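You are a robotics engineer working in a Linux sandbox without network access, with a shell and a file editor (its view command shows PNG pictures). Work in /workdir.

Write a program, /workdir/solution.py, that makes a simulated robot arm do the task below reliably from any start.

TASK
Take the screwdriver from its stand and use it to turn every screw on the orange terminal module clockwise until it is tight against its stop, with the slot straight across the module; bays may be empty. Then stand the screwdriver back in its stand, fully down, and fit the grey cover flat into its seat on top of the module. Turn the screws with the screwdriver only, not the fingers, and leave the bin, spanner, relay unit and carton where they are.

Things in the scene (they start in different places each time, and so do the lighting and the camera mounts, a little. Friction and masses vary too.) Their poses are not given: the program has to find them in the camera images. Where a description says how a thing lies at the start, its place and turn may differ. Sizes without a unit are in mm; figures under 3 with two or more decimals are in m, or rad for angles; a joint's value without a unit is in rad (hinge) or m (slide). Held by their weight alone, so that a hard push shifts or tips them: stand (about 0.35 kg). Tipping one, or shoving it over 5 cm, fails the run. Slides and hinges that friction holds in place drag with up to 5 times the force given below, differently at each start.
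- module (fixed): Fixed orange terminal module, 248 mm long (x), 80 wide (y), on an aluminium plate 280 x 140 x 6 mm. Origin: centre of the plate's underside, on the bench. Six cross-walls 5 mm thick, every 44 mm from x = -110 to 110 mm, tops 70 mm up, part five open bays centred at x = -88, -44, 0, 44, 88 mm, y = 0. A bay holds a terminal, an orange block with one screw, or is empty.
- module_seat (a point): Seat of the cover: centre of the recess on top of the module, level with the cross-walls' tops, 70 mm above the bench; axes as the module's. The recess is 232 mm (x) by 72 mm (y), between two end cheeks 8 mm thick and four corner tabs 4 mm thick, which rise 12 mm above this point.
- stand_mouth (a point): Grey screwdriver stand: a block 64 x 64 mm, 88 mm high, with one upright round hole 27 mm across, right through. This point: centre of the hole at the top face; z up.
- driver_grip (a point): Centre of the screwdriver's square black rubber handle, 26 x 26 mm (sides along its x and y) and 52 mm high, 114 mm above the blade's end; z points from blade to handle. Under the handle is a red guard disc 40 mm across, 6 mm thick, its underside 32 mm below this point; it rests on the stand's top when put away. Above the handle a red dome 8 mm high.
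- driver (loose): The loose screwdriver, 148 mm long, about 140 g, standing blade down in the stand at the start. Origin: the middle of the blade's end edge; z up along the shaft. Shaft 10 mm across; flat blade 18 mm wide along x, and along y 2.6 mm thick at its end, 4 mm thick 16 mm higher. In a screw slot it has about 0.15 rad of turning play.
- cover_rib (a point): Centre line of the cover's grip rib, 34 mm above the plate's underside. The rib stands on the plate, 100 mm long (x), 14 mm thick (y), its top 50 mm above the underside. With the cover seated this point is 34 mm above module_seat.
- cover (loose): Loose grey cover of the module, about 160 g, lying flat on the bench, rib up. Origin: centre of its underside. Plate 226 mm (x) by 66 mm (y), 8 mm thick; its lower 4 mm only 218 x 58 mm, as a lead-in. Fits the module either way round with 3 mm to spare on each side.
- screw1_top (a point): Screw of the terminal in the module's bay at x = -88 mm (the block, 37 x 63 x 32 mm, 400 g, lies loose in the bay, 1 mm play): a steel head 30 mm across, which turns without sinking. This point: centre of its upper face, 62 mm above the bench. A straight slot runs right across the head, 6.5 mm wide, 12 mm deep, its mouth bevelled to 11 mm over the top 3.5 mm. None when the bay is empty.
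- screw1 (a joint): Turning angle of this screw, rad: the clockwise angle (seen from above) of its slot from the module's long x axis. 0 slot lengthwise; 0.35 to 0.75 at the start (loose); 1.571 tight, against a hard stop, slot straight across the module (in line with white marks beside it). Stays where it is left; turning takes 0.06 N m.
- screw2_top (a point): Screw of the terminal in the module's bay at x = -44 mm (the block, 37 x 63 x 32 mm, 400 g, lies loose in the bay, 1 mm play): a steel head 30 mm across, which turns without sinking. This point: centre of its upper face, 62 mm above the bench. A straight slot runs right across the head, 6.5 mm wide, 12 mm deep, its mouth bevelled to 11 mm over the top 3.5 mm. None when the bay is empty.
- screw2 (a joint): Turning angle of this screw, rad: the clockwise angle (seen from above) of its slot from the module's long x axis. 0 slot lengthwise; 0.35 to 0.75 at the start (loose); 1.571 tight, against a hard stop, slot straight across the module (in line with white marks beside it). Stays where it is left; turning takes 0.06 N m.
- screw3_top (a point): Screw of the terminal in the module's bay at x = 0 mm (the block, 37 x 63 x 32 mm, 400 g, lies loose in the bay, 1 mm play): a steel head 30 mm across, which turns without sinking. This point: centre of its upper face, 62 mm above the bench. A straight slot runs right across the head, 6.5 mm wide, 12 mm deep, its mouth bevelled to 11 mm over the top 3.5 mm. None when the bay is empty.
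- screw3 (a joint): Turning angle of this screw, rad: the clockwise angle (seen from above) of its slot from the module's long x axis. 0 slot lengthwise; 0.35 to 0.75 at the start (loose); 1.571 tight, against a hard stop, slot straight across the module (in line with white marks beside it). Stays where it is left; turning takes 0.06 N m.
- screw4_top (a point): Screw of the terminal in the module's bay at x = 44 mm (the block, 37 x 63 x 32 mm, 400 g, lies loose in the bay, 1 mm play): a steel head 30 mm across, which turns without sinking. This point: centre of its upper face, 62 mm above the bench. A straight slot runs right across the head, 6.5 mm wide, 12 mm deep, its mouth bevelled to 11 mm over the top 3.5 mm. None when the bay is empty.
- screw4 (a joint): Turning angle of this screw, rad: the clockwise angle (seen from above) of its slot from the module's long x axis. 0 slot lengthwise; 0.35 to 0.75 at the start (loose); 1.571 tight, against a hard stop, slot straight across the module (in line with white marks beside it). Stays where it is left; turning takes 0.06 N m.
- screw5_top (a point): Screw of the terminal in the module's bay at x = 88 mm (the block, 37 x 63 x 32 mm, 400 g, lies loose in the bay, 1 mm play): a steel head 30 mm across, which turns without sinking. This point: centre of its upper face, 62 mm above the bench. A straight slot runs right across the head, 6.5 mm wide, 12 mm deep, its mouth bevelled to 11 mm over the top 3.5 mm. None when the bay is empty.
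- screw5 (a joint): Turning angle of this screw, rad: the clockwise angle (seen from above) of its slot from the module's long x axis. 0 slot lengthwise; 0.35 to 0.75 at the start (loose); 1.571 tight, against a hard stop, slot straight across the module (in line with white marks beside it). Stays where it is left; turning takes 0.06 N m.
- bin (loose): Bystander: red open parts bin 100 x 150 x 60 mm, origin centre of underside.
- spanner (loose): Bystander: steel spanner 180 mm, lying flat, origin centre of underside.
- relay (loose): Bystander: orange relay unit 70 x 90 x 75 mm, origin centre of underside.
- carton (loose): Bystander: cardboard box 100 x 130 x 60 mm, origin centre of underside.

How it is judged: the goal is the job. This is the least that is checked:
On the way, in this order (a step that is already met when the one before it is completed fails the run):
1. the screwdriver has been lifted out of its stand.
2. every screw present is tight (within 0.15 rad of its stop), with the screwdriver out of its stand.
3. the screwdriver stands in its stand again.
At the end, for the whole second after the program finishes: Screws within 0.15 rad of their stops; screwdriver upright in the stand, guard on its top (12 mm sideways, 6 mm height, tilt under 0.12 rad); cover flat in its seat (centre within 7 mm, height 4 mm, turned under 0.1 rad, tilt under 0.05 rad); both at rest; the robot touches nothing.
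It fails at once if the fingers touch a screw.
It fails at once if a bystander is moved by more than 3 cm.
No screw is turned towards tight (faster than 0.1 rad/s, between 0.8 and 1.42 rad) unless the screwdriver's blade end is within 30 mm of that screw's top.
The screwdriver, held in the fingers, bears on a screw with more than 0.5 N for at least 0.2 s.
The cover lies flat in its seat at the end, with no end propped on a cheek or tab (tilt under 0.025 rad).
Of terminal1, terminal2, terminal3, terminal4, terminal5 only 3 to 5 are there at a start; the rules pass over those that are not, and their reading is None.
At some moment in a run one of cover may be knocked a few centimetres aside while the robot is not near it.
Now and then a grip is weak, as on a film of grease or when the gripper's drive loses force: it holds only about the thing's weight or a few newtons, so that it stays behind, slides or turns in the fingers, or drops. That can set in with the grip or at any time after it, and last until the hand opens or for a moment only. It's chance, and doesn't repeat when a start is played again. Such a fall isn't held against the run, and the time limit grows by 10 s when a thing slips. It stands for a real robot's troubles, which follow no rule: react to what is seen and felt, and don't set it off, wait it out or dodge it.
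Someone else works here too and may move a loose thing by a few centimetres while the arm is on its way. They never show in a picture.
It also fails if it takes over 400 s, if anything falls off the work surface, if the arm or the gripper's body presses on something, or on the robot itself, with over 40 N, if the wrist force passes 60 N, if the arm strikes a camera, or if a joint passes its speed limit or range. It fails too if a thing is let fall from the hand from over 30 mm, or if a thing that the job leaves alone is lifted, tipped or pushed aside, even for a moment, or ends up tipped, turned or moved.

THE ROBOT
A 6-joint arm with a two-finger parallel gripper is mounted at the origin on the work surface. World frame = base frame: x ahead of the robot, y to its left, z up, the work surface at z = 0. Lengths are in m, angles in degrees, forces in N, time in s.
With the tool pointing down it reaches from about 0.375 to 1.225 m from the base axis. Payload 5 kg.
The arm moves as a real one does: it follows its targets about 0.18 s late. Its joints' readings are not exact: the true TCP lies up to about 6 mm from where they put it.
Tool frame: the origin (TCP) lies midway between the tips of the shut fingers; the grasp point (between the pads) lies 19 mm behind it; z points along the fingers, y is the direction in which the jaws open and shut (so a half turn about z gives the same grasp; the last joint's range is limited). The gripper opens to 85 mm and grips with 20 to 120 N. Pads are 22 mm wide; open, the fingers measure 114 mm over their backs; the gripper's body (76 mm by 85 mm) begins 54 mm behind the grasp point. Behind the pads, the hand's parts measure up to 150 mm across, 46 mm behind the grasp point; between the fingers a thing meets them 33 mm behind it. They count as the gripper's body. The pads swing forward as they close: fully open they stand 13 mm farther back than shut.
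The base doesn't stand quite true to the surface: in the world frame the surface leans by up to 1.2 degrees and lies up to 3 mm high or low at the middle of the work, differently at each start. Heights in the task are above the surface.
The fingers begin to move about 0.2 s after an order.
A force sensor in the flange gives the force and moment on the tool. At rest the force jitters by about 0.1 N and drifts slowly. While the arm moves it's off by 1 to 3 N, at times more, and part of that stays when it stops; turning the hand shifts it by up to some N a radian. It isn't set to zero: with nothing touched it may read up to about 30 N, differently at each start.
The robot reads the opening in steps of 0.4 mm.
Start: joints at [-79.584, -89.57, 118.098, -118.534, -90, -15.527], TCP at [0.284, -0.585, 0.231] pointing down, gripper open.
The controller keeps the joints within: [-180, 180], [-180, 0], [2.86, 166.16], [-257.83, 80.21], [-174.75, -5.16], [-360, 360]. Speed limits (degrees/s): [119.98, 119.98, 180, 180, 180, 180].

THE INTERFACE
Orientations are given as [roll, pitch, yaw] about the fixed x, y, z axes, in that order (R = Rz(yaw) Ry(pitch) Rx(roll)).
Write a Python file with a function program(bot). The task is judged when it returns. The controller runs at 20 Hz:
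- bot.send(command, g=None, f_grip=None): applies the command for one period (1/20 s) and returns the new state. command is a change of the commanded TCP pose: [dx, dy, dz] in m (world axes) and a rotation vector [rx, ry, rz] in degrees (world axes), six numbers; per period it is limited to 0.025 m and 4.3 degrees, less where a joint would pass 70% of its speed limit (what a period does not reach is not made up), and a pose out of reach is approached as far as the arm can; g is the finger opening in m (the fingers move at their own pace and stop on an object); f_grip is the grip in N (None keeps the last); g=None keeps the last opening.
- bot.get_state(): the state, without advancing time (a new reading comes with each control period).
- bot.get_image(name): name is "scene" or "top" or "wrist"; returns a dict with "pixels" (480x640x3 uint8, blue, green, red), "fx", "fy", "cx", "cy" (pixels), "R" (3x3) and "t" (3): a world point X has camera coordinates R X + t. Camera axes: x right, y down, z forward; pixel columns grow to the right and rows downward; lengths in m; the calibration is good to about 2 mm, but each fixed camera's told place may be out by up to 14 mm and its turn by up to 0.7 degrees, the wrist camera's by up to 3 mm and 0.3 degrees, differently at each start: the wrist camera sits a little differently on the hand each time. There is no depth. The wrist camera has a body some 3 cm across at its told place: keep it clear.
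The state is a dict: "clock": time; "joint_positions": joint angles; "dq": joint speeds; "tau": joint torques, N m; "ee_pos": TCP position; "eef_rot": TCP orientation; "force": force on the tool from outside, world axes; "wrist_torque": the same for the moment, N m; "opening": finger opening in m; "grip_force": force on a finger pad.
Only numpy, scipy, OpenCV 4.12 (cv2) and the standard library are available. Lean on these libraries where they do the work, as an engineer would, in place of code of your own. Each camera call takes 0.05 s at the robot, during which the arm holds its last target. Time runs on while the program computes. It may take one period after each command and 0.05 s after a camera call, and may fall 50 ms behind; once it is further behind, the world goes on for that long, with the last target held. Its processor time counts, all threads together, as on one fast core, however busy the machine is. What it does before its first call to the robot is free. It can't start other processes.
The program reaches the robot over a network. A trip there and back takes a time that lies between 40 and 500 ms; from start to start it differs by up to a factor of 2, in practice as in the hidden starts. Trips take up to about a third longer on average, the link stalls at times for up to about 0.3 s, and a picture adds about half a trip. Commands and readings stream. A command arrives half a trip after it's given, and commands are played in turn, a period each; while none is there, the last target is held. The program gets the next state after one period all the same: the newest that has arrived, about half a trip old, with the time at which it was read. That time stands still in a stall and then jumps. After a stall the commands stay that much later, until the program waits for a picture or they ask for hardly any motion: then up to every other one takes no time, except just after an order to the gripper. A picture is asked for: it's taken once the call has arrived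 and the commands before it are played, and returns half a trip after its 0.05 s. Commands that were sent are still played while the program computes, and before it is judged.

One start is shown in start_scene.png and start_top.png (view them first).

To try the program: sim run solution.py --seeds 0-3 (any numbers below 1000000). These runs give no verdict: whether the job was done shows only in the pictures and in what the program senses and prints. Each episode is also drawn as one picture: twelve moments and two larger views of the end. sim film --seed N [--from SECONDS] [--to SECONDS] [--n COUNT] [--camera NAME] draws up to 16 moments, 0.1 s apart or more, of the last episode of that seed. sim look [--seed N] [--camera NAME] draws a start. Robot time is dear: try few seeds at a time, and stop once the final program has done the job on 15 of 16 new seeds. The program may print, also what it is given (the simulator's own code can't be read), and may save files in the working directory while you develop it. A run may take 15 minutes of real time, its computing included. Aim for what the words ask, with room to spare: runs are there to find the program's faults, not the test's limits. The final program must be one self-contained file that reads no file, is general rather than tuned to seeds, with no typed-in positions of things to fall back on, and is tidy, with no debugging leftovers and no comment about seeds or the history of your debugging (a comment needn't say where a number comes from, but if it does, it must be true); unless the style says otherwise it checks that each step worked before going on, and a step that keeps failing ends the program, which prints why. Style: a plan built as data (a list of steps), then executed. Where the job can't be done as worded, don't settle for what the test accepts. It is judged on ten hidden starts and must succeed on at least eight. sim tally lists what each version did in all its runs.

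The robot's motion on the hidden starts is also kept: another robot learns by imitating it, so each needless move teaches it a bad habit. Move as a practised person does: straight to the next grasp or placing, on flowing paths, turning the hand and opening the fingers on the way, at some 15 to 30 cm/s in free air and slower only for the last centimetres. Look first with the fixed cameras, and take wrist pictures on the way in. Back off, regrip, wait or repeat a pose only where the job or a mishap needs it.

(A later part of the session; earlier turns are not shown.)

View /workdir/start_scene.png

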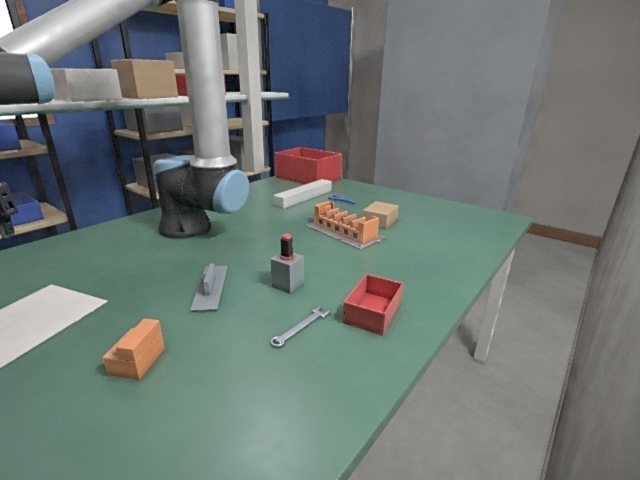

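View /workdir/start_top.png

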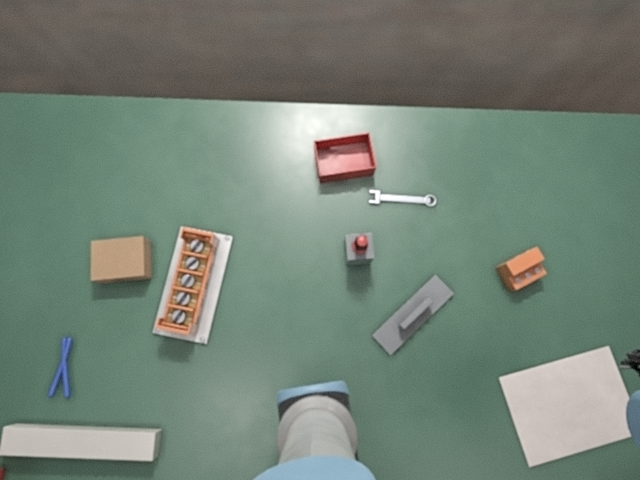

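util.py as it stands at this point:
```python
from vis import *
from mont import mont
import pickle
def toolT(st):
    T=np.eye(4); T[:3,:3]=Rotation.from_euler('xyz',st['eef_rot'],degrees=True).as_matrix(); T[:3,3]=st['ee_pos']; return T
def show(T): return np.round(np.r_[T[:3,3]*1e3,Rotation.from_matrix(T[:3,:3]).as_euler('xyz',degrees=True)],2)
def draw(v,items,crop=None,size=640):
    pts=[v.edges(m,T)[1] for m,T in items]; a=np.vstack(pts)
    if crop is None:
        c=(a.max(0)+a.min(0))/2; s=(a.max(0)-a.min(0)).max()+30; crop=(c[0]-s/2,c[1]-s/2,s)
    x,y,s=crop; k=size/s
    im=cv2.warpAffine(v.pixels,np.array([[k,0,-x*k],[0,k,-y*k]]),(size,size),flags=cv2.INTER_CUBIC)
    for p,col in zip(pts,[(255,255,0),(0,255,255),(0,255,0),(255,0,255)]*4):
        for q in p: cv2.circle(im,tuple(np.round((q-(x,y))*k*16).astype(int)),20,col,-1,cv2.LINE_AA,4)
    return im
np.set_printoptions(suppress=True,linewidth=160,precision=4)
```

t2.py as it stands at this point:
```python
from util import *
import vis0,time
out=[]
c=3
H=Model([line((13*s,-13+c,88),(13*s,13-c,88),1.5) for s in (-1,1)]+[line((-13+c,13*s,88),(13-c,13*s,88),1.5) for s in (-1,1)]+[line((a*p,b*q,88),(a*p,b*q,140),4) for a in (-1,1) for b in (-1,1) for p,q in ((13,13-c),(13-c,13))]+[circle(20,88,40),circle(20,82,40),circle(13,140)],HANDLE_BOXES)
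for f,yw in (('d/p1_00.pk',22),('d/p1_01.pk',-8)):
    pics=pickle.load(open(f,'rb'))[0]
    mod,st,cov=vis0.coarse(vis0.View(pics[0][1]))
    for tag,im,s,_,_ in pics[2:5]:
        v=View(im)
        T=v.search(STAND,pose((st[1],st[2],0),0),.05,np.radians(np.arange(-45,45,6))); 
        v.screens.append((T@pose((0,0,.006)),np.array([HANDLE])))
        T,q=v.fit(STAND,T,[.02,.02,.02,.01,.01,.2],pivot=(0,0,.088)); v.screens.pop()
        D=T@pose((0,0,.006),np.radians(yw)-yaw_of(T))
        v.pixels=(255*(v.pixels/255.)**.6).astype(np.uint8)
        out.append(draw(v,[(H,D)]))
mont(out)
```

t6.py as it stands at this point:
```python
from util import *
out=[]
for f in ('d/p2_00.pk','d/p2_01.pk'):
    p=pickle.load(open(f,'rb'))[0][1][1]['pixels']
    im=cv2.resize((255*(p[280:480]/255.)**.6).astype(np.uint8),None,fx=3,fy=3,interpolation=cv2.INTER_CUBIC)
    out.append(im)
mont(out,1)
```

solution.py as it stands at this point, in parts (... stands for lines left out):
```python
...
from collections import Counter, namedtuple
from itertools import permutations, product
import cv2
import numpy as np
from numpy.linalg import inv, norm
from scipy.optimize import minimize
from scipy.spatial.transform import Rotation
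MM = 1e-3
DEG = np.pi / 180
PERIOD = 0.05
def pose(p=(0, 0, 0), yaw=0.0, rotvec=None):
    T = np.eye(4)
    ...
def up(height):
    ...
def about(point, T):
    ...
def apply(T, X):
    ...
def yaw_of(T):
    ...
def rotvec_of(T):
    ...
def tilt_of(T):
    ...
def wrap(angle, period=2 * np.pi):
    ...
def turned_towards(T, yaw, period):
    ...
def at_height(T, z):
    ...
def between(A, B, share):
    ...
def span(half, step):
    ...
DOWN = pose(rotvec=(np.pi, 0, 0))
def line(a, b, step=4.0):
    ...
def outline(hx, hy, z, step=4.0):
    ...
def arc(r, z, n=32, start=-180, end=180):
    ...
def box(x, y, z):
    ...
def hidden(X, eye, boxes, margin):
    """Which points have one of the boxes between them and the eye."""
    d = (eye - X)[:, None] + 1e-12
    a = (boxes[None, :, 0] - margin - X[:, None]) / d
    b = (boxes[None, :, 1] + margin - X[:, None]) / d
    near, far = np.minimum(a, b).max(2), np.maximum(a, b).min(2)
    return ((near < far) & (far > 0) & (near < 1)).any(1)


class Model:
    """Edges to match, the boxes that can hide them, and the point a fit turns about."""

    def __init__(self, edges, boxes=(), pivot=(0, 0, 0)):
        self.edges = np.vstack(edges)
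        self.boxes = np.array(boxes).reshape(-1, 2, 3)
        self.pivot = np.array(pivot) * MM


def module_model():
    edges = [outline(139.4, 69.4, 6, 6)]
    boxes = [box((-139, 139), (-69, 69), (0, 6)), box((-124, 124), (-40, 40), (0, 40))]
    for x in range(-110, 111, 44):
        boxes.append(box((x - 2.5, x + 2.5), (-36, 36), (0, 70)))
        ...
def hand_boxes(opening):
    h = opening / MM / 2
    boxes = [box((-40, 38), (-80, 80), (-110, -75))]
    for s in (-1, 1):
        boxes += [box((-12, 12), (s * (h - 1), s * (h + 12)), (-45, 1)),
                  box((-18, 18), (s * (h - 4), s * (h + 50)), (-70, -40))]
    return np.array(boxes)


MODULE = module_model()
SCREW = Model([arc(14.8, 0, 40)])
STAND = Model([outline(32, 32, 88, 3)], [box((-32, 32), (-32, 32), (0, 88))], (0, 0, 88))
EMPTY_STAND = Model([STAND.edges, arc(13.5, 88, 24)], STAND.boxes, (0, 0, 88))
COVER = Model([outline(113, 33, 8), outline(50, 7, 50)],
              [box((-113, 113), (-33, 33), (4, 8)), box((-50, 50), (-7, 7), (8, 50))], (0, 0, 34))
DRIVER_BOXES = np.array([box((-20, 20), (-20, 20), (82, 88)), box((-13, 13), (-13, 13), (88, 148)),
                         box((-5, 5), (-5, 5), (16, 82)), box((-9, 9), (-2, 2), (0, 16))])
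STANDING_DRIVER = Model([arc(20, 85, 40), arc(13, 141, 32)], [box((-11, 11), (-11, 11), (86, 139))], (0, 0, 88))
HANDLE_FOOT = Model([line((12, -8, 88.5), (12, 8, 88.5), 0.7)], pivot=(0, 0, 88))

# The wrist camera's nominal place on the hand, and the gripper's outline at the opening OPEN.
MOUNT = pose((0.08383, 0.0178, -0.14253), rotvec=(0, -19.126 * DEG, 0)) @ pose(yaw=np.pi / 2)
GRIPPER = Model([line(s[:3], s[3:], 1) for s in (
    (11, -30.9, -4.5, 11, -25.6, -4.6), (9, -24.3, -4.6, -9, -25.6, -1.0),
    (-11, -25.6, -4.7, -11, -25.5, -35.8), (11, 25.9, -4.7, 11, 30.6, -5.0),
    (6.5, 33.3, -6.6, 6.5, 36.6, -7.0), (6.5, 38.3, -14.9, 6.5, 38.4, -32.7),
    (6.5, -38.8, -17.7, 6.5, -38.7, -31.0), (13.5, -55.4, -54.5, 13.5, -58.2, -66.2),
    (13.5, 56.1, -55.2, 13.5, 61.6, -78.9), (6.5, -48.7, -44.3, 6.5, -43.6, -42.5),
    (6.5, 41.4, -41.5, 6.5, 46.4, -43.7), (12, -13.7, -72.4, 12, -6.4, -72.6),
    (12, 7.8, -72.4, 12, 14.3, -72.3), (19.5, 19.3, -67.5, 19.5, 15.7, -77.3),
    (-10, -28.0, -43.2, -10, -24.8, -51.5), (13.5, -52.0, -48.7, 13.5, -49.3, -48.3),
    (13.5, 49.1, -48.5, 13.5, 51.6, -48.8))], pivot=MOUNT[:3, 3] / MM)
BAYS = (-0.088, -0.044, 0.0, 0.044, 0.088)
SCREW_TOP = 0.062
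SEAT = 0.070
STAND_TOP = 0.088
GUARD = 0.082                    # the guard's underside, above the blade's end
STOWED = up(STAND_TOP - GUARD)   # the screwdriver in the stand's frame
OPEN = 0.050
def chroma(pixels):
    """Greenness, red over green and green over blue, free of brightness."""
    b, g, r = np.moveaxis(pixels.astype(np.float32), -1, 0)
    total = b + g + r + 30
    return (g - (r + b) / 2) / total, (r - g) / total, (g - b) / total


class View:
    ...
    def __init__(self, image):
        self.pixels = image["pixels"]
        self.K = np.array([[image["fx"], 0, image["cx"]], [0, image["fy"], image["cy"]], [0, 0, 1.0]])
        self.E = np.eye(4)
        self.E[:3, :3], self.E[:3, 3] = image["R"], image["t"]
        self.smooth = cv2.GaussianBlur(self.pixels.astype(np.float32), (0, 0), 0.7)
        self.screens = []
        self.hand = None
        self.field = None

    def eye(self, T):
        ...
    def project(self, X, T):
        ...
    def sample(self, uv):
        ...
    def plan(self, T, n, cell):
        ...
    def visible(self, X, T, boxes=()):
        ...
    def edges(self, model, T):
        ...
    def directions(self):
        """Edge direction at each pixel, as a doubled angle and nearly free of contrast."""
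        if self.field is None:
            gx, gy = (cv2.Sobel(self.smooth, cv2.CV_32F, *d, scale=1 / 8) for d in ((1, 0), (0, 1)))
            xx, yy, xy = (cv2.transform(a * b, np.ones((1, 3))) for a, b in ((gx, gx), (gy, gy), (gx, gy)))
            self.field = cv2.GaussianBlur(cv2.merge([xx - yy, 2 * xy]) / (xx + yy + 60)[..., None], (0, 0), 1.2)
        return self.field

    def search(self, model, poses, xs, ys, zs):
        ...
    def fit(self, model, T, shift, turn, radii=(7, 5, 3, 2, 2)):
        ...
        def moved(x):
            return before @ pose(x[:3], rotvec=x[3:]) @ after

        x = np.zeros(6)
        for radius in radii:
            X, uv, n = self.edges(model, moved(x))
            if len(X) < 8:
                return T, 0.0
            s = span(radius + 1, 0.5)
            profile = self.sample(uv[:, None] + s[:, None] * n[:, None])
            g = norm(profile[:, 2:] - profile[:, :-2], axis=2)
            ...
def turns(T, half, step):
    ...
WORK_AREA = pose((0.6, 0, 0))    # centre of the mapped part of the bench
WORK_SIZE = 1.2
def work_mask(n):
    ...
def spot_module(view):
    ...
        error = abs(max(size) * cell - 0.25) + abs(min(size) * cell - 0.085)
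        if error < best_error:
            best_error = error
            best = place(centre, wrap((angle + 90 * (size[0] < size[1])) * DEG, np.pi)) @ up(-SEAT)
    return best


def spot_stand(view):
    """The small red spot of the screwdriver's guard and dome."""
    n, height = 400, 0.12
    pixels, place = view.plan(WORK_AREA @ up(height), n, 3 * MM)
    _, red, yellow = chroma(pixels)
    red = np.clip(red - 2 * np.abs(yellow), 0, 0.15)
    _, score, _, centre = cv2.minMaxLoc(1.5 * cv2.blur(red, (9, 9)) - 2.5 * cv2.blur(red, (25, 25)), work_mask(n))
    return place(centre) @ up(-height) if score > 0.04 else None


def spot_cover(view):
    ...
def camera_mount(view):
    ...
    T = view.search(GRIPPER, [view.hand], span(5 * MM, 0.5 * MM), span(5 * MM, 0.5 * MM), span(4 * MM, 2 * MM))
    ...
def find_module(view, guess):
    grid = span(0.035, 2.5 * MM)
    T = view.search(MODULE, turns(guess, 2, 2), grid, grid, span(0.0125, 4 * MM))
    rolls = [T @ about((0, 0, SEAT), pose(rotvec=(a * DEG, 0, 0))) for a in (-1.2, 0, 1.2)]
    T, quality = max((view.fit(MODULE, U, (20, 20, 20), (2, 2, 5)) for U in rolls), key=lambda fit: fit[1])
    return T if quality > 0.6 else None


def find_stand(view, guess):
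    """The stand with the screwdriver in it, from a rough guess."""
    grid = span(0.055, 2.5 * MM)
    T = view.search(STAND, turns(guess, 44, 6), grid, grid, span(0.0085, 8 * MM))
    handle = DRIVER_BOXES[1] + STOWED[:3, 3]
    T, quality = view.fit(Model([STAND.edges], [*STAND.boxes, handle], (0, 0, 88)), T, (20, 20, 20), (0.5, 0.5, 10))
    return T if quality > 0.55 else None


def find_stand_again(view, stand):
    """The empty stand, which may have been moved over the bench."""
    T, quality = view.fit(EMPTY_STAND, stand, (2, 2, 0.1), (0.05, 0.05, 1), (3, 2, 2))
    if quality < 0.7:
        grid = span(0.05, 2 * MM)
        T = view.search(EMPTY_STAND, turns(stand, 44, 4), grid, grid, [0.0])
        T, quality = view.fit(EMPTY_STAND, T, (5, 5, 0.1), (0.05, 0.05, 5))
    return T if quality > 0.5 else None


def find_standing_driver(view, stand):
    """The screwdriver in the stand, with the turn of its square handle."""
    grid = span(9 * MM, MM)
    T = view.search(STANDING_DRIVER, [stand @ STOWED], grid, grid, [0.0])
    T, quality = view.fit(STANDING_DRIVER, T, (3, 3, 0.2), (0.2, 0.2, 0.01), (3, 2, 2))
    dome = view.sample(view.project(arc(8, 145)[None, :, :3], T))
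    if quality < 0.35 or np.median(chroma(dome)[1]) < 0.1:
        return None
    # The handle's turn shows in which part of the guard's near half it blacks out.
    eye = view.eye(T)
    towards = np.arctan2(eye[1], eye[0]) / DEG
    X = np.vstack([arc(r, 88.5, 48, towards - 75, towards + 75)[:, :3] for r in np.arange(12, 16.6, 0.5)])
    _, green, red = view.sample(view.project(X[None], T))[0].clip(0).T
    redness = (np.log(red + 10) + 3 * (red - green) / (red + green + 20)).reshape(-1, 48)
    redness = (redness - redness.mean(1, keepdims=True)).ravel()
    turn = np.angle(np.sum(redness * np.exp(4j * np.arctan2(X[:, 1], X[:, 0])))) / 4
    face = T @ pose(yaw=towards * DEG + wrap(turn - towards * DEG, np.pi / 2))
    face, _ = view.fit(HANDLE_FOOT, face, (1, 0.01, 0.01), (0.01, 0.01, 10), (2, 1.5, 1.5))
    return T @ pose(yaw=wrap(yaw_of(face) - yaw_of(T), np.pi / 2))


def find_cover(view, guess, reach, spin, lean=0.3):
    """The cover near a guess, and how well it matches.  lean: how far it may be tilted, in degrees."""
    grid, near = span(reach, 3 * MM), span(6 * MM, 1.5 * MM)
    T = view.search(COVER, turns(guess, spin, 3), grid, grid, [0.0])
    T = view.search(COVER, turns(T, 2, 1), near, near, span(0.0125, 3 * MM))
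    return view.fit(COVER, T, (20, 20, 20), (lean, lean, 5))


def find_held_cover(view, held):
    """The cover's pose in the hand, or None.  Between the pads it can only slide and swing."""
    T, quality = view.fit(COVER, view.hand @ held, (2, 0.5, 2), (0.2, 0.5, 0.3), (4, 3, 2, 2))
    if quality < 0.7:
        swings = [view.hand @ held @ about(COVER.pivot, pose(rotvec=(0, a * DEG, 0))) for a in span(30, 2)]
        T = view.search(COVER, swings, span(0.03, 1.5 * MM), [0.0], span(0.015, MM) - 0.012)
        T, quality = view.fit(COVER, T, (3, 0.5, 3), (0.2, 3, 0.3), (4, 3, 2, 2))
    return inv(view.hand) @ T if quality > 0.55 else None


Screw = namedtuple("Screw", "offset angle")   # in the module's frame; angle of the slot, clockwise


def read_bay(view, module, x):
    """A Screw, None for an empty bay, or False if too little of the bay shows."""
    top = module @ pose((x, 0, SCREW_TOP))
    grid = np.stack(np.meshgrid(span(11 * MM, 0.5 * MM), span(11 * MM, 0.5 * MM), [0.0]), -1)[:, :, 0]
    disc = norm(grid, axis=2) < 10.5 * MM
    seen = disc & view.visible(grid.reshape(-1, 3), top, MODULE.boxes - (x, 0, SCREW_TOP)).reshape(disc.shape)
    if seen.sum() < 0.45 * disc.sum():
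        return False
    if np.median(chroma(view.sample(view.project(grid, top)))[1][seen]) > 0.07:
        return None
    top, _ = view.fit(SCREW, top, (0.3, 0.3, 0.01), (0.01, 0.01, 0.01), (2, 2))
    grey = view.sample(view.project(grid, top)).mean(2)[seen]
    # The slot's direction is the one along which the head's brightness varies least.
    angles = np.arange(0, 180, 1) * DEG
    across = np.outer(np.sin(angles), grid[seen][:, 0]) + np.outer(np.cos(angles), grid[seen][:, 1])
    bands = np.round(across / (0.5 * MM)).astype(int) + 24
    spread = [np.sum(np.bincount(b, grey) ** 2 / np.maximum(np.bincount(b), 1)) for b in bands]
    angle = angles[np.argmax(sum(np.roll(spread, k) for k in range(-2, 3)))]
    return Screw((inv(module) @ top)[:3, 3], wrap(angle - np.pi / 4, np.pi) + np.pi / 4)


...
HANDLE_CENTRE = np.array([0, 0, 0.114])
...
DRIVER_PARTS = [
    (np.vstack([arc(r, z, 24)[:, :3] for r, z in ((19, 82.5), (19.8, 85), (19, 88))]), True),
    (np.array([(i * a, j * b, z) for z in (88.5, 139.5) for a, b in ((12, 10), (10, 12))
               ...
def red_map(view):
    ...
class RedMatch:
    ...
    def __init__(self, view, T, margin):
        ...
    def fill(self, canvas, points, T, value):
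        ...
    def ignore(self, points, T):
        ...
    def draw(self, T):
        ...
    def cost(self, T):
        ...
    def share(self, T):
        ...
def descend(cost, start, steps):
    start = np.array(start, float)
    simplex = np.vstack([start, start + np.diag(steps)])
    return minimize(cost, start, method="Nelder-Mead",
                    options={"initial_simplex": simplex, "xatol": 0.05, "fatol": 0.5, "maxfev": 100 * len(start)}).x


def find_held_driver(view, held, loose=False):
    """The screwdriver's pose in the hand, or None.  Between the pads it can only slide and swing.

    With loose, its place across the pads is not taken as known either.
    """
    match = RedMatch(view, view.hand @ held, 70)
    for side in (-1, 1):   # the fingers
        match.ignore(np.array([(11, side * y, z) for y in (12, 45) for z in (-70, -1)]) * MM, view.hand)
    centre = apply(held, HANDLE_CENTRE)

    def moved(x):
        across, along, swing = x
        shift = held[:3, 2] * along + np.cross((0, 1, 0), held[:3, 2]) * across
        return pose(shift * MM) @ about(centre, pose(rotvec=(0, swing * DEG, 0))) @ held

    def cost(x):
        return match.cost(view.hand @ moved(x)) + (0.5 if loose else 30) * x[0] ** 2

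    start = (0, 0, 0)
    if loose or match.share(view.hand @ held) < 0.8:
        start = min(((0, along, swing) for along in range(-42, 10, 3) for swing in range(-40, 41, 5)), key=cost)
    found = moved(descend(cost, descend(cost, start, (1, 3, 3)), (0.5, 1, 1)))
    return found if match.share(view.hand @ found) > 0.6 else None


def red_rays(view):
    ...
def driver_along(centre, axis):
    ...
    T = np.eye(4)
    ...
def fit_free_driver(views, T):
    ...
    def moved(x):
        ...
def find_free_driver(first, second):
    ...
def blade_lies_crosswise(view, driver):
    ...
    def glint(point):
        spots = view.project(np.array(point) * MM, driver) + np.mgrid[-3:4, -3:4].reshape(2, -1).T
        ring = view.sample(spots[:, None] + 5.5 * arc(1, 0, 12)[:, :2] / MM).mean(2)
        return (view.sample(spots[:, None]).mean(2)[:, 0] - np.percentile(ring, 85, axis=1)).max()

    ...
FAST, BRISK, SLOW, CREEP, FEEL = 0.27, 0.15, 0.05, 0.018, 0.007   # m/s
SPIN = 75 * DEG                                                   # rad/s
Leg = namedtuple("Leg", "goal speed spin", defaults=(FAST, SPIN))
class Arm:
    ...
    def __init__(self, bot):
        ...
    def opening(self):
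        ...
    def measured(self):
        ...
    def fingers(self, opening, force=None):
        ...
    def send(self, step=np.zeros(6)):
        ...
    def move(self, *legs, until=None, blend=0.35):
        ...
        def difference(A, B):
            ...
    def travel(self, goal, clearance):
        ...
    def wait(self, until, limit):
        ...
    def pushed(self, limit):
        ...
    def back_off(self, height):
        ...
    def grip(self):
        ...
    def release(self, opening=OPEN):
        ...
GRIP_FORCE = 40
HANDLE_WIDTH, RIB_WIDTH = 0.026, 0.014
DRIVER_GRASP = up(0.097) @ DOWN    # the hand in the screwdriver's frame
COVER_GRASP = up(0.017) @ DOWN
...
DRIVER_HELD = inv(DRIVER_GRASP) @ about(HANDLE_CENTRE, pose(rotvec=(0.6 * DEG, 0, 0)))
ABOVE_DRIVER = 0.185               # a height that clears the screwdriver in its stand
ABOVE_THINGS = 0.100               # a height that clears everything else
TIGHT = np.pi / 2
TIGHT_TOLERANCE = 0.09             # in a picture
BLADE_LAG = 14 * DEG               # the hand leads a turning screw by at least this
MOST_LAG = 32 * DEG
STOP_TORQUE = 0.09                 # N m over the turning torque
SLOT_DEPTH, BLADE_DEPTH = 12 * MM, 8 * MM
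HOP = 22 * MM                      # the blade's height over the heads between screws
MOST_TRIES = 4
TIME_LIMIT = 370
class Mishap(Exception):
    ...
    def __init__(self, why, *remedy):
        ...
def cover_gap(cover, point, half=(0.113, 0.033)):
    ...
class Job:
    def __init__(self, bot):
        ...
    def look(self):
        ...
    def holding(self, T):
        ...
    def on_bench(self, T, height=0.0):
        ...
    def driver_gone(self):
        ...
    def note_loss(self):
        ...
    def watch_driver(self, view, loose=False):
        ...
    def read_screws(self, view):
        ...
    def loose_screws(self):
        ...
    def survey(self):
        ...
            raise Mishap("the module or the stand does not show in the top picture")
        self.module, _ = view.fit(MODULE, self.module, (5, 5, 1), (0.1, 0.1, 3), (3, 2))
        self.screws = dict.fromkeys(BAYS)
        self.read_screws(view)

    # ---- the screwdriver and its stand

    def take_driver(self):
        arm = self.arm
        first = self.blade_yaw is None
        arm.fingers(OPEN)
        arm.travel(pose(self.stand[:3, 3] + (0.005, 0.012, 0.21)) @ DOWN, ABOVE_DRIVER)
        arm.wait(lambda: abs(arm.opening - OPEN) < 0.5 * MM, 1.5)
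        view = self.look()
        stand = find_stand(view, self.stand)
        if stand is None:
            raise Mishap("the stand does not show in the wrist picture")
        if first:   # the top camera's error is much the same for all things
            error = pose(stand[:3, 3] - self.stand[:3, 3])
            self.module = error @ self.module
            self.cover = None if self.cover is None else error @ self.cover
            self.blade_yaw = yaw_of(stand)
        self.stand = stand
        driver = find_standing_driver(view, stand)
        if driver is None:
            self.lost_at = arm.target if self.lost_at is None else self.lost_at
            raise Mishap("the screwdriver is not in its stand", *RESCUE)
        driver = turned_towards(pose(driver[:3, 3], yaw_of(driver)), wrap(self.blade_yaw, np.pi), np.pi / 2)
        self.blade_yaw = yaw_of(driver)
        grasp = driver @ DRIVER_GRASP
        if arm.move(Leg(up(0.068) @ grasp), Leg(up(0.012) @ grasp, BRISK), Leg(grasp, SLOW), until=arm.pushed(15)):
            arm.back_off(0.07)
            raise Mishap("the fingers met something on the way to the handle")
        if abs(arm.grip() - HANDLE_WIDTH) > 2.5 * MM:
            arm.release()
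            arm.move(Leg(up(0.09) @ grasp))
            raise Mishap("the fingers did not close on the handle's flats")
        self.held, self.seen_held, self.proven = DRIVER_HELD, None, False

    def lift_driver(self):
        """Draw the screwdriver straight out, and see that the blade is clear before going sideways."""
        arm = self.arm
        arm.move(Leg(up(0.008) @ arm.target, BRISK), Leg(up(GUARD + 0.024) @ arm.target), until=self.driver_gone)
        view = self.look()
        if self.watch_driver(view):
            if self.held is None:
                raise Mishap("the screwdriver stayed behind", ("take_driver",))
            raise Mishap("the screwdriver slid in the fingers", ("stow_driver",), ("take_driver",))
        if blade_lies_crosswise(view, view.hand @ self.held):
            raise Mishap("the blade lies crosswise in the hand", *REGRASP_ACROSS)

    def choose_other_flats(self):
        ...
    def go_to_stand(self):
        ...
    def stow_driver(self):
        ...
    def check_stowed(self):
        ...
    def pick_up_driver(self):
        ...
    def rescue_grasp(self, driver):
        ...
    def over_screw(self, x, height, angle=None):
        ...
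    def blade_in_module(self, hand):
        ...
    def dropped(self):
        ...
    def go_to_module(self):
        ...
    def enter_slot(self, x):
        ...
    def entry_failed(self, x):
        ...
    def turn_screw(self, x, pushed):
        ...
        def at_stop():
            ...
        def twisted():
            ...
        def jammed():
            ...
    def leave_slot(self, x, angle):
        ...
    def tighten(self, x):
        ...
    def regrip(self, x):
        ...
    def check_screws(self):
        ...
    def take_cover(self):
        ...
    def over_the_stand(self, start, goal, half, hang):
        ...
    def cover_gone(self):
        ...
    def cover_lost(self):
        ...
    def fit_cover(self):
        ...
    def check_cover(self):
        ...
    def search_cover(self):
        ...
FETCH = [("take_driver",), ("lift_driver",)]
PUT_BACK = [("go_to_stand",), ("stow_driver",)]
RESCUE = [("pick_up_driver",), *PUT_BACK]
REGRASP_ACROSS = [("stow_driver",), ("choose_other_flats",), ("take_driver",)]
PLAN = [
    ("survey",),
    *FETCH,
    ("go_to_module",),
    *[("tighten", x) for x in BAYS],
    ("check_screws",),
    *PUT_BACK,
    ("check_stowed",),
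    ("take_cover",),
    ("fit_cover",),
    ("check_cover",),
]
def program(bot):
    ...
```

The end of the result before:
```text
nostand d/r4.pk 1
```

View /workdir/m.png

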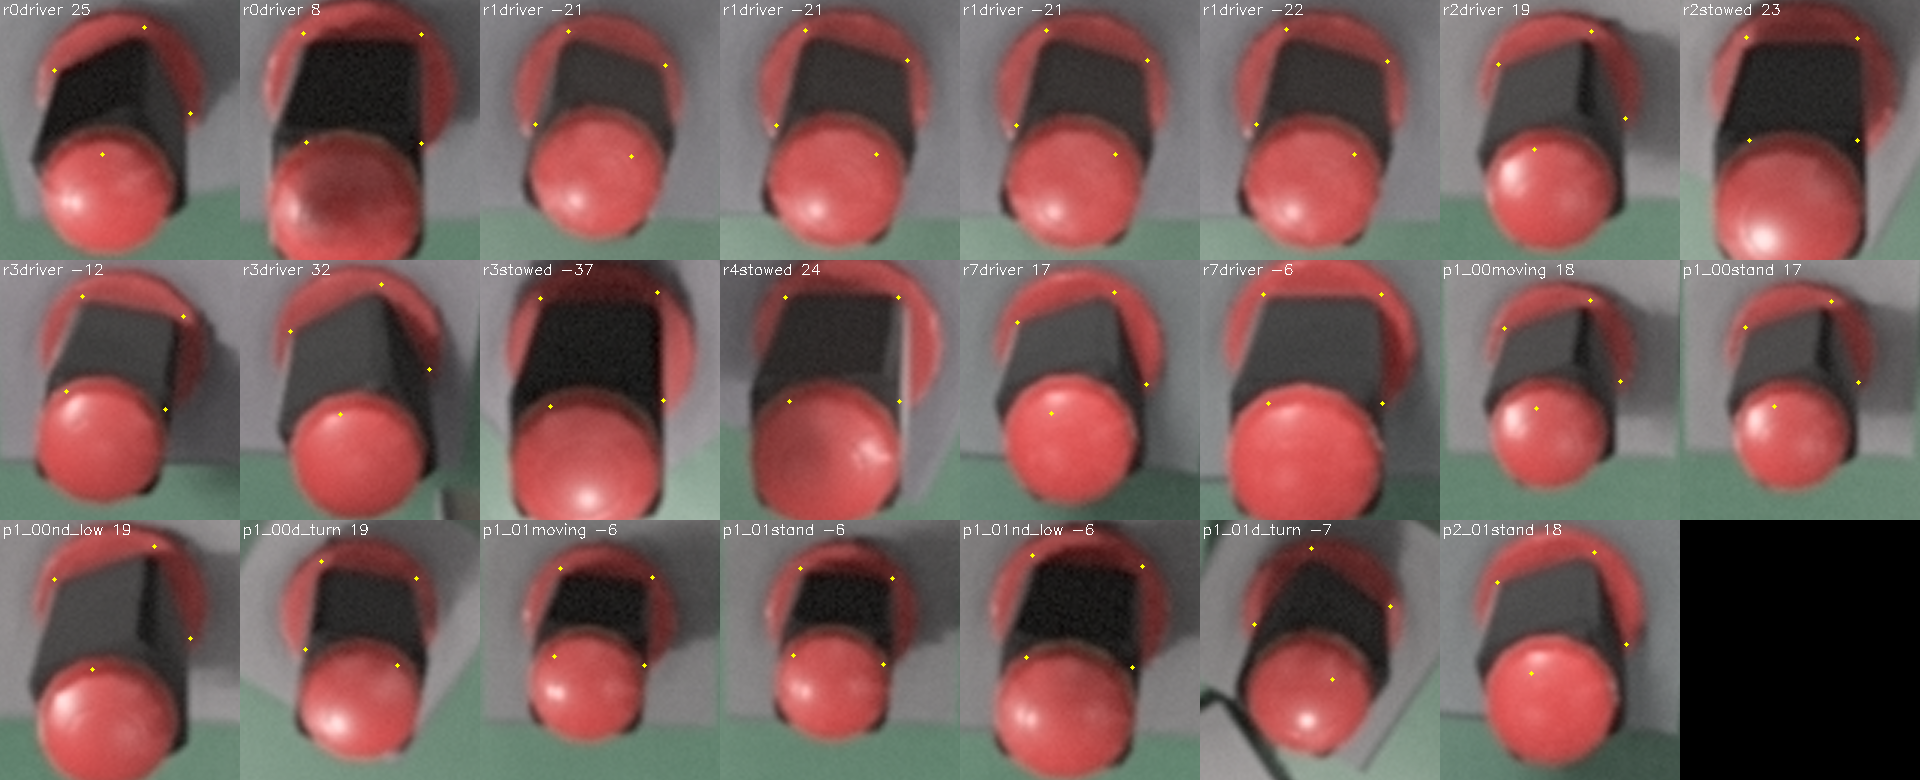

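```bash
cd /workdir; python3 - <<'E'
s=open('a_head.py').read()
a=s.index("def find_standing_driver"); b=s.index("def find_cover(")
s=s[:a]+s[b:]
a=s.index("STANDING_DRIVER ="); b=s.index("HANDLE_FOOT")
s=s[:a]+s[b:]
open('a_head.py','w').write(s)
s=open('a_sil.py').read()
s=s.replace("def find_held_driver",'''def find_standing_driver(view, stand):
    """The screwdriver in the stand, with the turn of its square handle, or None."""
    home = stand @ STOWED
    match = RedMatch(view, home, 25)

    def moved(x):
        return home @ pose((x[0] * MM, x[1] * MM, 0), x[2] * DEG)

    def cost(x):
        return match.cost(moved(x))

    x, y, _ = min(product(span(9, 3), span(9, 3), [20]), key=cost)
    x, y, _ = descend(cost, (x, y, 20), (2, 2, 20))
    T = moved(descend(cost, min(((x, y, turn) for turn in range(0, 90, 5)), key=cost), (0.5, 0.5, 4)))
    if match.share(T) < 0.6:
        return None
    # The line where the handle's nearest face meets the guard gives the turn more exactly.
    eye = apply(T, view.eye(T)) - T[:3, 3]
    face = turned_towards(T, np.arctan2(eye[1], eye[0]), np.pi / 2)
    return view.fit(HANDLE_FOOT, face, (1, 0.01, 0.01), (0.01, 0.01, 10), (2, 1.5, 1.5))[0]


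def find_held_driver''')
open('a_sil.py','w').write(s)
E
cat a_head.py a_sil.py a_job.py > solution.py; cat > hd2.py <<'E'
from solution import *
import pickle,glob,time
rng=np.random.default_rng(0)
for f in sorted(glob.glob('d/r*.pk'))+['d/p1_00.pk','d/p1_01.pk','d/p2_01.pk']:
    pics=pickle.load(open(f,'rb'))[0]; s=spot_stand(View(pics[0][1]))
    v=View(pics[1][1]); v.hand=inv(MOUNT@v.E); m=camera_mount(v); m=MOUNT if m is None else m
    for i,p in enumerate(pics):
        if p[2]['opening']>.045 and any(k in p[0] for k in('take_driver','stand')) and 'go_to' not in p[0]:
            v=View(p[1]); H=inv(MOUNT@v.E); v.E=inv(H@m); v.screens=[(H,hand_boxes(p[2]['opening']))]; r=[];zs=[]
            for k in range(6):
                t=time.time(); S=find_stand(v,pose(rng.uniform(-.004,.004,3)*(k>0))@s); D=None if S is None else find_standing_driver(v,S); t=time.time()-t
                r.append('X' if S is None else None if D is None else round(wrap(yaw_of(D),np.pi/2)/DEG)); zs.append(None if S is None else round(S[2,3]*1e3,1))
            print(f,p[0],r,np.array(zs),None if D is None else (inv(S)@D)[:2,3].round(4),round(t,2))
E
python3 hd2.py
```

```text
d/r0.pk wrist:take_driver [25, 25, 25, 25, 25, 25] [-3.  -3.1 -3.  -3.1 -2.9 -3.1] [ 0.0001 -0.0004] 0.07
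d/r1.pk wrist:take_driver [-21, -21, -21, -21, -21, -20] [-6.7 -6.7 -6.7 -6.6 -6.7 -6.8] [0.0013 0.0002] 0.07
d/r1.pk wrist:take_driver [-20, -20, -20, -20, -20, -20] [-6.4 -6.3 -6.3 -6.3 -6.3 -6.4] [ 0.002  -0.0002] 0.06
d/r1.pk wrist:take_driver [-21, -21, -21, -21, -21, -21] [-6.8 -6.7 -6.8 -6.7 -6.7 -6.7] [ 0.0017 -0.0001] 0.07
d/r1.pk wrist:take_driver [-21, -21, -21, -21, -21, -21] [-6.7 -6.7 -6.7 -6.8 -6.8 -6.7] [ 0.0022 -0.0001] 0.06
d/r2.pk wrist:take_driver [19, 19, 19, 19, 19, 19] [-7.2 -7.2 -7.3 -7.2 -7.3 -7.2] [-0.0001 -0.0006] 0.06
d/r3.pk wrist:take_driver [-12, -12, -12, -12, -12, -12] [-7.9 -8.6 -8.6 -8.6 -7.9 -8.6] [-0.0001 -0.    ] 0.06
d/r3.pk wrist:take_driver [31, 31, 31, 32, 32, 32] [-8.2 -8.2 -8.2 -8.2 -8.2 -8.3] [ 0.0008 -0.004 ] 0.06
d/r4.pk wrist:take_driver [19, 'X', 'X', 'X', 'X', 'X'] [np.float64(-5.5) None None None None None] None 0.04
d/r7.pk wrist:take_driver [18, 17, 17, 17, 17, 17] [-5.1 -5.1 -5.2 -5.1 -5.1 -5.1] [ 0.0004 -0.0008] 0.06
d/p1_00.pk stand_moving [18, 19, 18, 17, 18, 19] [-7.5 -7.5 -7.5 -7.5 -7.5 -7.5] [ 0.0002 -0.0007] 0.06
d/p1_00.pk stand [18, 19, 20, 18, 18, 18] [-7.5 -7.5 -7.5 -7.5 -7.5 -7.5] [ 0.0001 -0.0007] 0.06
d/p1_00.pk stand_low [19, 20, 20, 19, 20, 20] [-7.7 -7.7 -7.7 -7.7 -7.6 -7.7] [-0.0002 -0.0006] 0.06
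d/p1_00.pk stand_turn [19, 20, 20, 20, 20, 20] [-11.9 -11.7 -11.7 -11.5 -11.9 -12. ] [0.     0.0002] 0.06
d/p1_01.pk stand_moving [-7, -7, -7, -7, -7, -7] [-6.8 -6.8 -6.5 -6.8 -6.7 -6.7] [ 0.0005 -0.0007] 0.06
d/p1_01.pk stand [-6, -7, -6, -6, -6, -6] [-8.2 -8.8 -8.4 -8.8 -8.4 -8.3] [ 0.0003 -0.0006] 0.06
d/p1_01.pk stand_low [-5, -5, -5, -5, -5, -5] [-6.3 -6.3 -6.4 -6.4 -6.2 -6.4] [ 0.     -0.0005] 0.07
d/p1_01.pk stand_turn [-7, -6, -6, -7, -7, None] [-6.3 -5.8 -6.  -6.  -6.6  9.1] None 0.06
d/p2_01.pk stand [17, 16, 17, 16, 17, 17] [-5.7 -5.7 -5.6 -5.7 -5.7 -5.6] [ 0.0003 -0.0007] 0.06
```

```bash
cd /workdir; cat > t12.py <<'E'
from solution import *
import pickle
from util import draw,mont,show
pics=pickle.load(open('d/r4.pk','rb'))[0]; s=spot_stand(View(pics[0][1])); p=pics[1]
v=View(p[1]); H=v.hand=inv(MOUNT@v.E); m=camera_mount(v);v.E=inv(H@m); v.screens=[(H,hand_boxes(p[2]['opening']))]
g=span(.055,.0025);o=[]
for d in ((0,0,0),(.002,-.003,.003),(-.003,.002,-.002)):
    T=v.search(STAND,turns(pose(d)@s,44,6),g,g,span(.0085,.008)); U,q=v.fit(STAND,T,(20,20,20),(.5,.5,10)); print(show(T),show(U),q); o.append(draw(v,[(STAND,T),(STAND,U)],(130,60,300)))
mont(o)
E
python3 t12.py
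```

View /workdir/m.png

```text
[698.  112.5   0.    0.    0.    0. ] [697.05 113.03  -6.46   0.02  -0.12  -2.02] 0.5714285714285714
[700.  97.  11.   0.   0.   0.] [699.07  98.15   9.94  -0.01  -0.07  -2.39] 0.38095238095238093
[697.5 112.   -2.    0.    0.    0. ] [697.04 113.03  -6.5    0.02  -0.12  -2.03] 0.5595238095238095
```

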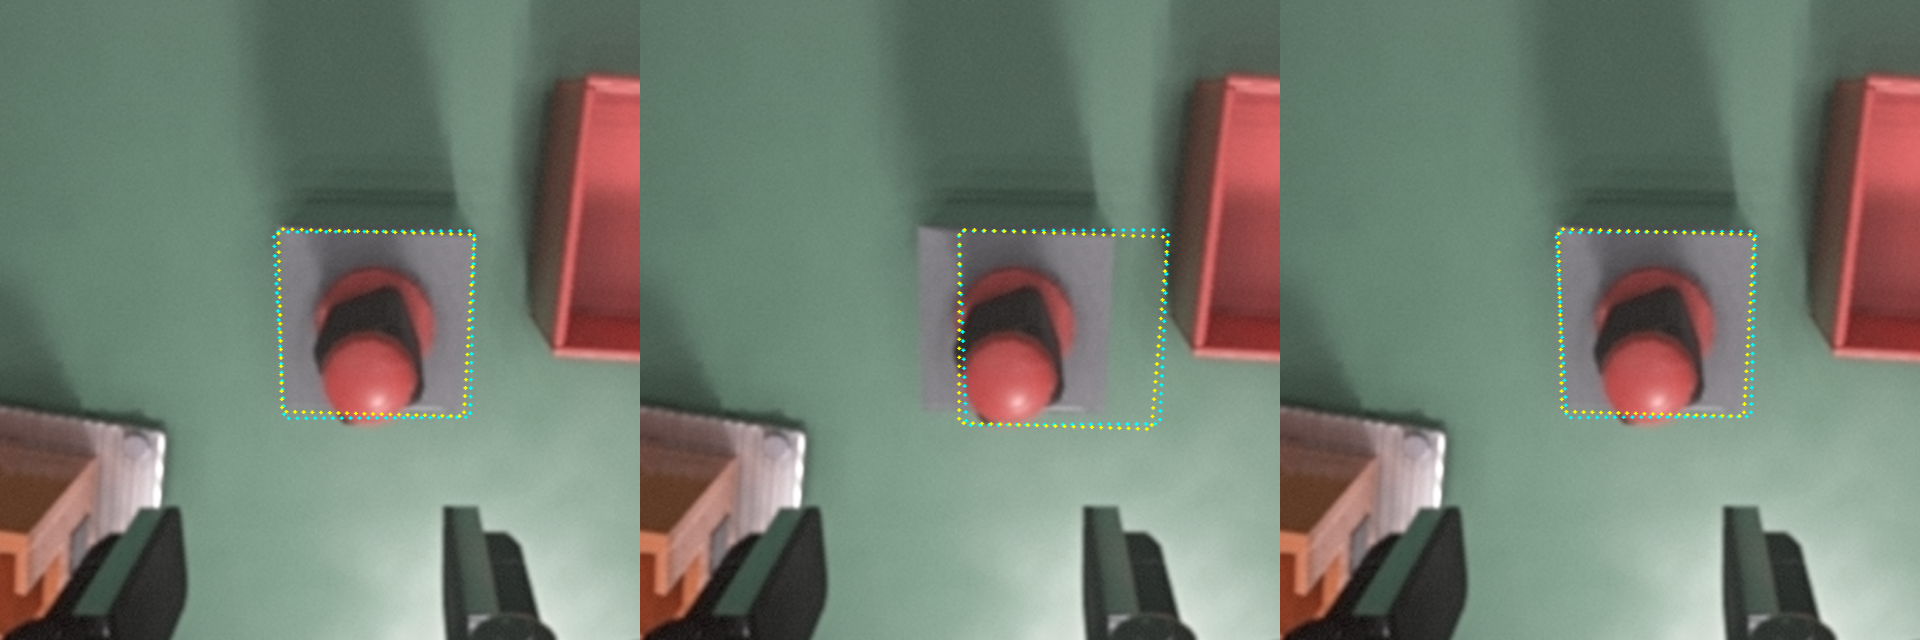

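```bash
cd /workdir; python3 - <<'E'
s=open('a_head.py').read()
s=s.replace('''    """Edges to match, the boxes that can hide them, and the point a fit turns about."""

    def __init__(self, edges, boxes=(), pivot=(0, 0, 0)):
''','''    """Edges to match, the boxes that can hide them, and the point a fit turns about.

    A grey thing can be as bright as the green bench, so for it greenness counts extra.
    """

    def __init__(self, edges, boxes=(), pivot=(0, 0, 0), grey=False):
        self.channels = np.array([1, 1, 1, grey], np.float32)
''')
a=s.index("STAND = Model("); b=s.index("DRIVER_BOXES =")
s=s[:a]+'''STAND_BLOCK = box((-32, 32), (-32, 32), (0, 88))
STAND = Model([outline(32, 32, 88, 3)], [STAND_BLOCK, box((-13, 13), (-13, 13), (94, 152))], (0, 0, 88), True)
EMPTY_STAND = Model([STAND.edges, arc(13.5, 88, 24)], [STAND_BLOCK], (0, 0, 88), True)
COVER_BOXES = [box((-113, 113), (-33, 33), (4, 8)), box((-50, 50), (-7, 7), (8, 50))]
COVER_ENDS = Model([line((s * x, -y, z), (s * x, y, z), step) for s in (-1, 1)
                    for x, y, z, step in ((113, 31, 8, 2), (50, 5.5, 50, 1))], COVER_BOXES, (0, 0, 34), True)
COVER = Model([COVER_ENDS.edges] + [line((-x, s * y, z), (x, s * y, z), 5) for s in (-1, 1)
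                                    for x, y, z in ((113, 33, 8), (50, 7, 50))], COVER_BOXES, (0, 0, 34), True)
'''+s[b:]
s=s.replace('''        self.smooth = cv2.GaussianBlur(self.pixels.astype(np.float32), (0, 0), 0.7)
''','''        # Blue, green, red and, amplified, greenness.
        channels = np.vstack([np.eye(3), (-1.5, 3, -1.5)])
        self.smooth = cv2.GaussianBlur(cv2.transform(self.pixels.astype(np.float32), channels), (0, 0), 0.7)
''')
s=s.replace("b, g, r = np.moveaxis(pixels.astype(np.float32), -1, 0)","b, g, r = np.moveaxis(pixels[..., :3].astype(np.float32), -1, 0)")
s=s.replace("cv2.transform(a * b, np.ones((1, 3)))","cv2.transform(a * b, np.ones((1, 4)))")
s=s.replace("g = norm(profile[:, 2:] - profile[:, :-2], axis=2)","g = norm((profile[:, 2:] - profile[:, :-2]) * model.channels, axis=2)")
s=s.replace("grey = view.sample(view.project(grid, top)).mean(2)[seen]","grey = view.sample(view.project(grid, top))[seen, 1]")
s=s.replace('''def spot_stand(view):
    """The small red spot of the screwdriver's guard and dome."""
    n, height = 400, 0.12
    pixels, place = view.plan(WORK_AREA @ up(height), n, 3 * MM)
''','''def spot_stand(view, near=None):
    """The small red spot of the screwdriver's guard and dome, in the work area or near a pose."""
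    n, height = 400 if near is None else 70, 0.12
    pixels, place = view.plan((WORK_AREA if near is None else near) @ up(height), n, 3 * MM)
    mask = work_mask(n) if near is None else np.pad(np.ones((n - 30, n - 30), np.uint8), 15)
''').replace("(25, 25)), work_mask(n))","(25, 25)), mask)")
a=s.index("def find_stand("); b=s.index("Screw = namedtuple")
s=s[:a]+'''def find_stand(view, guess):
    """The stand with the screwdriver in it, from a rough guess."""
    spot = spot_stand(view, guess)
    if spot is None:
        return None
    grid = span(0.012, 1.5 * MM)
    fits = [view.fit(STAND, view.search(STAND, turns(spot @ up(z), 44, 4), grid, grid, [0.0]),
                     (20, 20, 20), (0.5, 0.5, 10), (4, 3, 2, 2)) for z in (-0.009, 0, 0.009)]
    T, quality = max(fits, key=lambda fit: fit[1])
    return T if quality > 0.5 else None


def find_stand_again(view, stand, model):
    """The stand, which may have been moved over the bench."""
    T, quality = view.fit(model, stand, (2, 2, 0.1), (0.05, 0.05, 1), (3, 2, 2))
    if quality < 0.6:
        grid = span(0.05, 2 * MM)
        moved = view.search(model, turns(stand, 44, 4), grid, grid, [0.0])
        T, quality = max((T, quality), view.fit(model, moved, (5, 5, 0.1), (0.05, 0.05, 5)), key=lambda fit: fit[1])
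    return T if quality > 0.45 else None


def fit_cover_to(view, T, shift, turn, radii=(5, 3, 2, 2)):
    """Fit the cover.  Its long sides match anywhere along it, so its ends must agree as well."""
    T, quality = view.fit(COVER, T, shift, turn, radii)
    return T, min(quality, view.fit(COVER_ENDS, T, [0.05] * 3, [0.01] * 3, (2,))[1] + 0.2)


def find_cover(view, guess, reach, spin, lean=0.3):
    """The cover near a guess, and how well it matches.  lean: how far it may be tilted, in degrees."""
    grid, near = span(reach, 3 * MM), span(6 * MM, 1.5 * MM)
    T = view.search(COVER, turns(guess, spin, 3), grid, grid, [0.0])
    T = view.search(COVER, turns(T, 2, 1), near, near, span(0.0125, 3 * MM))
    T = view.search(COVER_ENDS, [T], span(0.06, MM), [0.0], [0.0])
    return fit_cover_to(view, T, (20, 20, 20), (lean, lean, 5))


def find_held_cover(view, held):
    """The cover's pose in the hand, or None.  Between the pads it can only slide and swing."""
    T, quality = fit_cover_to(view, view.hand @ held, (2, 0.5, 1), (0.2, 0.5, 0.3))
    if quality < 0.7:
        swings = [view.hand @ held @ about(COVER.pivot, pose(rotvec=(0, a * DEG, 0))) for a in span(30, 1.5)]
        slid = view.search(COVER, swings, span(0.035, MM), [0.0], span(0.015, MM) - 0.012)
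        T, quality = max((T, quality), fit_cover_to(view, slid, (3, 0.5, 3), (0.2, 3, 0.3)), key=lambda fit: fit[1])
    return inv(view.hand) @ T if quality > 0.6 else None


'''+s[b:]
open('a_head.py','w').write(s)
s=open('a_sil.py').read()
s=s.replace("/ MM).mean(2)","/ MM)[..., 1]").replace("view.sample(spots[:, None]).mean(2)[:, 0]","view.sample(spots[:, None])[:, 0, 1]")
open('a_sil.py','w').write(s)
E
cat a_head.py a_sil.py a_job.py > solution.py; python3 hd2.py; cat > t13.py <<'E'
from solution import *
import pickle,sys,glob
from util import show
for f in sorted(glob.glob('d/r*.pk')):
    pics,log=pickle.load(open(f,'rb'))[:2]
    v=View(pics[1][1]); v.hand=inv(MOUNT@v.E); m=camera_mount(v)
    def view(p):
        v=View(p[1]); H=v.hand=inv(MOUNT@v.E); v.E=inv(H@m); v.screens=[(H,hand_boxes(p[2]['opening']))]; return v
    M=spot_module(View(pics[0][1])); Ms=[]
    for p in pics:
        if any(k in p[0] for k in('module','slot','tighten')):
            v=view(p); v.screens.append((v.hand@DRIVER_HELD,DRIVER_BOXES)); T=find_module(v,M)
            if T is not None: Ms.append(T[:3,2])
    n=np.mean(Ms,0) if Ms else np.array([0,0,1])
    gs=[l[2] for l in log if l[1]==0.0][0]; yaw=gs['eef_rot'][2]*DEG
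    r=[];gl=[]
    for p in pics:
        if .02<p[2]['opening']<.03:
            v=view(p); T=find_held_driver(v,DRIVER_HELD)
            if T is None: continue
            r.append(show(inv(DRIVER_HELD)@T@pose(HANDLE_CENTRE))[[0,2,4]]-(0,114,0))
            if 'lift' in p[0] or 'stand' in p[0] or 'stow' in p[0]:
                xs=np.arange(0,14,.25); c=v.sample(v.project(np.array([[(x,0,16) for x in xs]])*MM,v.hand@DRIVER_HELD))[0,:,1]
                k=np.argmin(c[4:]-c[:-4]); gl.append(xs[k+2]-9)
    print(f,'mount',show(pose((0,0,.1425))@m@inv(MOUNT)@pose((0,0,-.1425))),'lean pitch',round((n[0]*np.cos(yaw)+n[1]*np.sin(yaw))/DEG,2),len(Ms),'fit x,z,pitch',np.mean(r,0).round(2),'glint',np.array(gl))
E
python3 t13.py
```

```text
d/r0.pk wrist:take_driver [25, 25, 25, 25, 25, 25] [-3.1 -3.1 -3.2 -3.3 -3.1 -3.1] [ 0.0001 -0.0005] 0.05
d/r1.pk wrist:take_driver [-21, -21, -21, -20, -21, -20] [-6.9 -6.9 -6.9 -6.9 -6.9 -6.9] [0.0012 0.0002] 0.05
d/r1.pk wrist:take_driver [-20, -20, -20, -20, -20, -20] [-6.4 -6.4 -6.4 -6.4 -6.4 -6.4] [ 0.0019 -0.0002] 0.05
d/r1.pk wrist:take_driver [-20, -21, -21, -21, -20, -21] [-6.7 -6.7 -6.7 -6.6 -6.7 -6.7] [ 0.0017 -0.0002] 0.05
d/r1.pk wrist:take_driver [-21, -21, -21, -21, -21, -21] [-6.7 -6.7 -6.7 -6.7 -6.7 -6.7] [ 0.0021 -0.0001] 0.05
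d/r2.pk wrist:take_driver [19, 19, 19, 19, 19, 19] [-7.3 -7.4 -7.3 -7.3 -7.3 -7.4] [-0.0001 -0.0006] 0.05
d/r3.pk wrist:take_driver [-12, -12, -12, -12, -12, -12] [-8.5 -8.5 -8.5 -8.7 -8.6 -8.5] [-0.0002 -0.0001] 0.05
d/r3.pk wrist:take_driver [32, 32, 32, 32, 32, 32] [-8.3 -8.4 -8.4 -8.  -8.3 -8.3] [ 0.0007 -0.004 ] 0.05
d/r4.pk wrist:take_driver [19, 19, 19, 20, 19, 19] [-5.6 -5.6 -5.6 -5.6 -5.6 -5.6] [ 0.0015 -0.0002] 0.05
d/r7.pk wrist:take_driver [16, 18, 17, 18, 17, 18] [-5.3 -5.3 -5.3 -5.3 -5.4 -5.3] [ 0.0003 -0.0007] 0.05
d/p1_00.pk stand_moving [18, 17, 18, 17, 18, 18] [-7.5 -7.5 -7.5 -7.5 -7.6 -7.5] [ 0.0001 -0.0005] 0.05
d/p1_00.pk stand [18, 18, 19, 19, 18, 19] [-7.5 -7.4 -7.5 -7.5 -7.4 -7.5] [ 0.     -0.0007] 0.05
d/p1_00.pk stand_low [19, 19, 20, 20, 20, 19] [-7.4 -7.4 -7.4 -7.4 -7.4 -7.4] [-0.0002 -0.0006] 0.05
d/p1_00.pk stand_turn [20, 20, 20, 20, 20, 20] [-10.8 -10.8 -11.  -11.  -10.8 -10.7] [0.0001 0.0001] 0.05
d/p1_01.pk stand_moving [-7, -7, -7, -7, -7, -7] [-7.3 -7.3 -7.5 -7.3 -7.3 -7.4] [ 0.0004 -0.0006] 0.05
d/p1_01.pk stand [-6, -6, -6, -6, -7, -6] [-7.8 -7.9 -7.9 -7.9 -7.9 -7.7] [ 0.0003 -0.0007] 0.05
d/p1_01.pk stand_low [-5, -6, -6, -6, -6, -5] [-6.3 -6.4 -6.4 -6.3 -6.4 -6.2] [ 0.     -0.0005] 0.05
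d/p1_01.pk stand_turn [-6, -6, -6, -7, -7, -6] [-4.9 -4.7 -4.8 -4.8 -4.8 -4.8] [ 0.0002 -0.0002] 0.05
d/p2_01.pk stand [16, 17, 16, 17, 17, 17] [-5.6 -5.6 -5.6 -5.6 -5.6 -5.7] [ 0.0003 -0.0007] 0.05
d/r0.pk mount [ 2.31 -2.18  3.19 -0.13  0.    0.  ] lean pitch -0.17 6 fit x,z,pitch [-0.86  1.78  1.85] glint [-1.]
d/r1.pk mount [ 1.92  0.92  2.67 -0.09  0.01  0.01] lean pitch 0.0 0 fit x,z,pitch [-0.06  1.96  3.2 ] glint [-2.75 -2.25 -2.25 -2.75]
d/r2.pk mount [ 3.33 -1.05  1.49  0.1  -0.06 -0.09] lean pitch -0.09 6 fit x,z,pitch [-1.44  1.2   1.71] glint [-0.75 -1.5 ]
d/r3.pk mount [ 0.64 -1.29  3.32 -0.12 -0.05  0.04] lean pitch -1.23 6 fit x,z,pitch [-0.69  0.32  0.72] glint [1.5  0.25]
d/r4.pk mount [ 0.52 -1.08 -0.23 -0.05 -0.05  0.04] lean pitch 0.99 5 fit x,z,pitch [-0.54  1.44  2.19] glint [-3.   -2.25]
d/r7.pk mount [ 1.16 -0.1   2.5  -0.03 -0.07  0.12] lean pitch -0.77 4 fit x,z,pitch [0.06 0.   1.13] glint [1.25]
```

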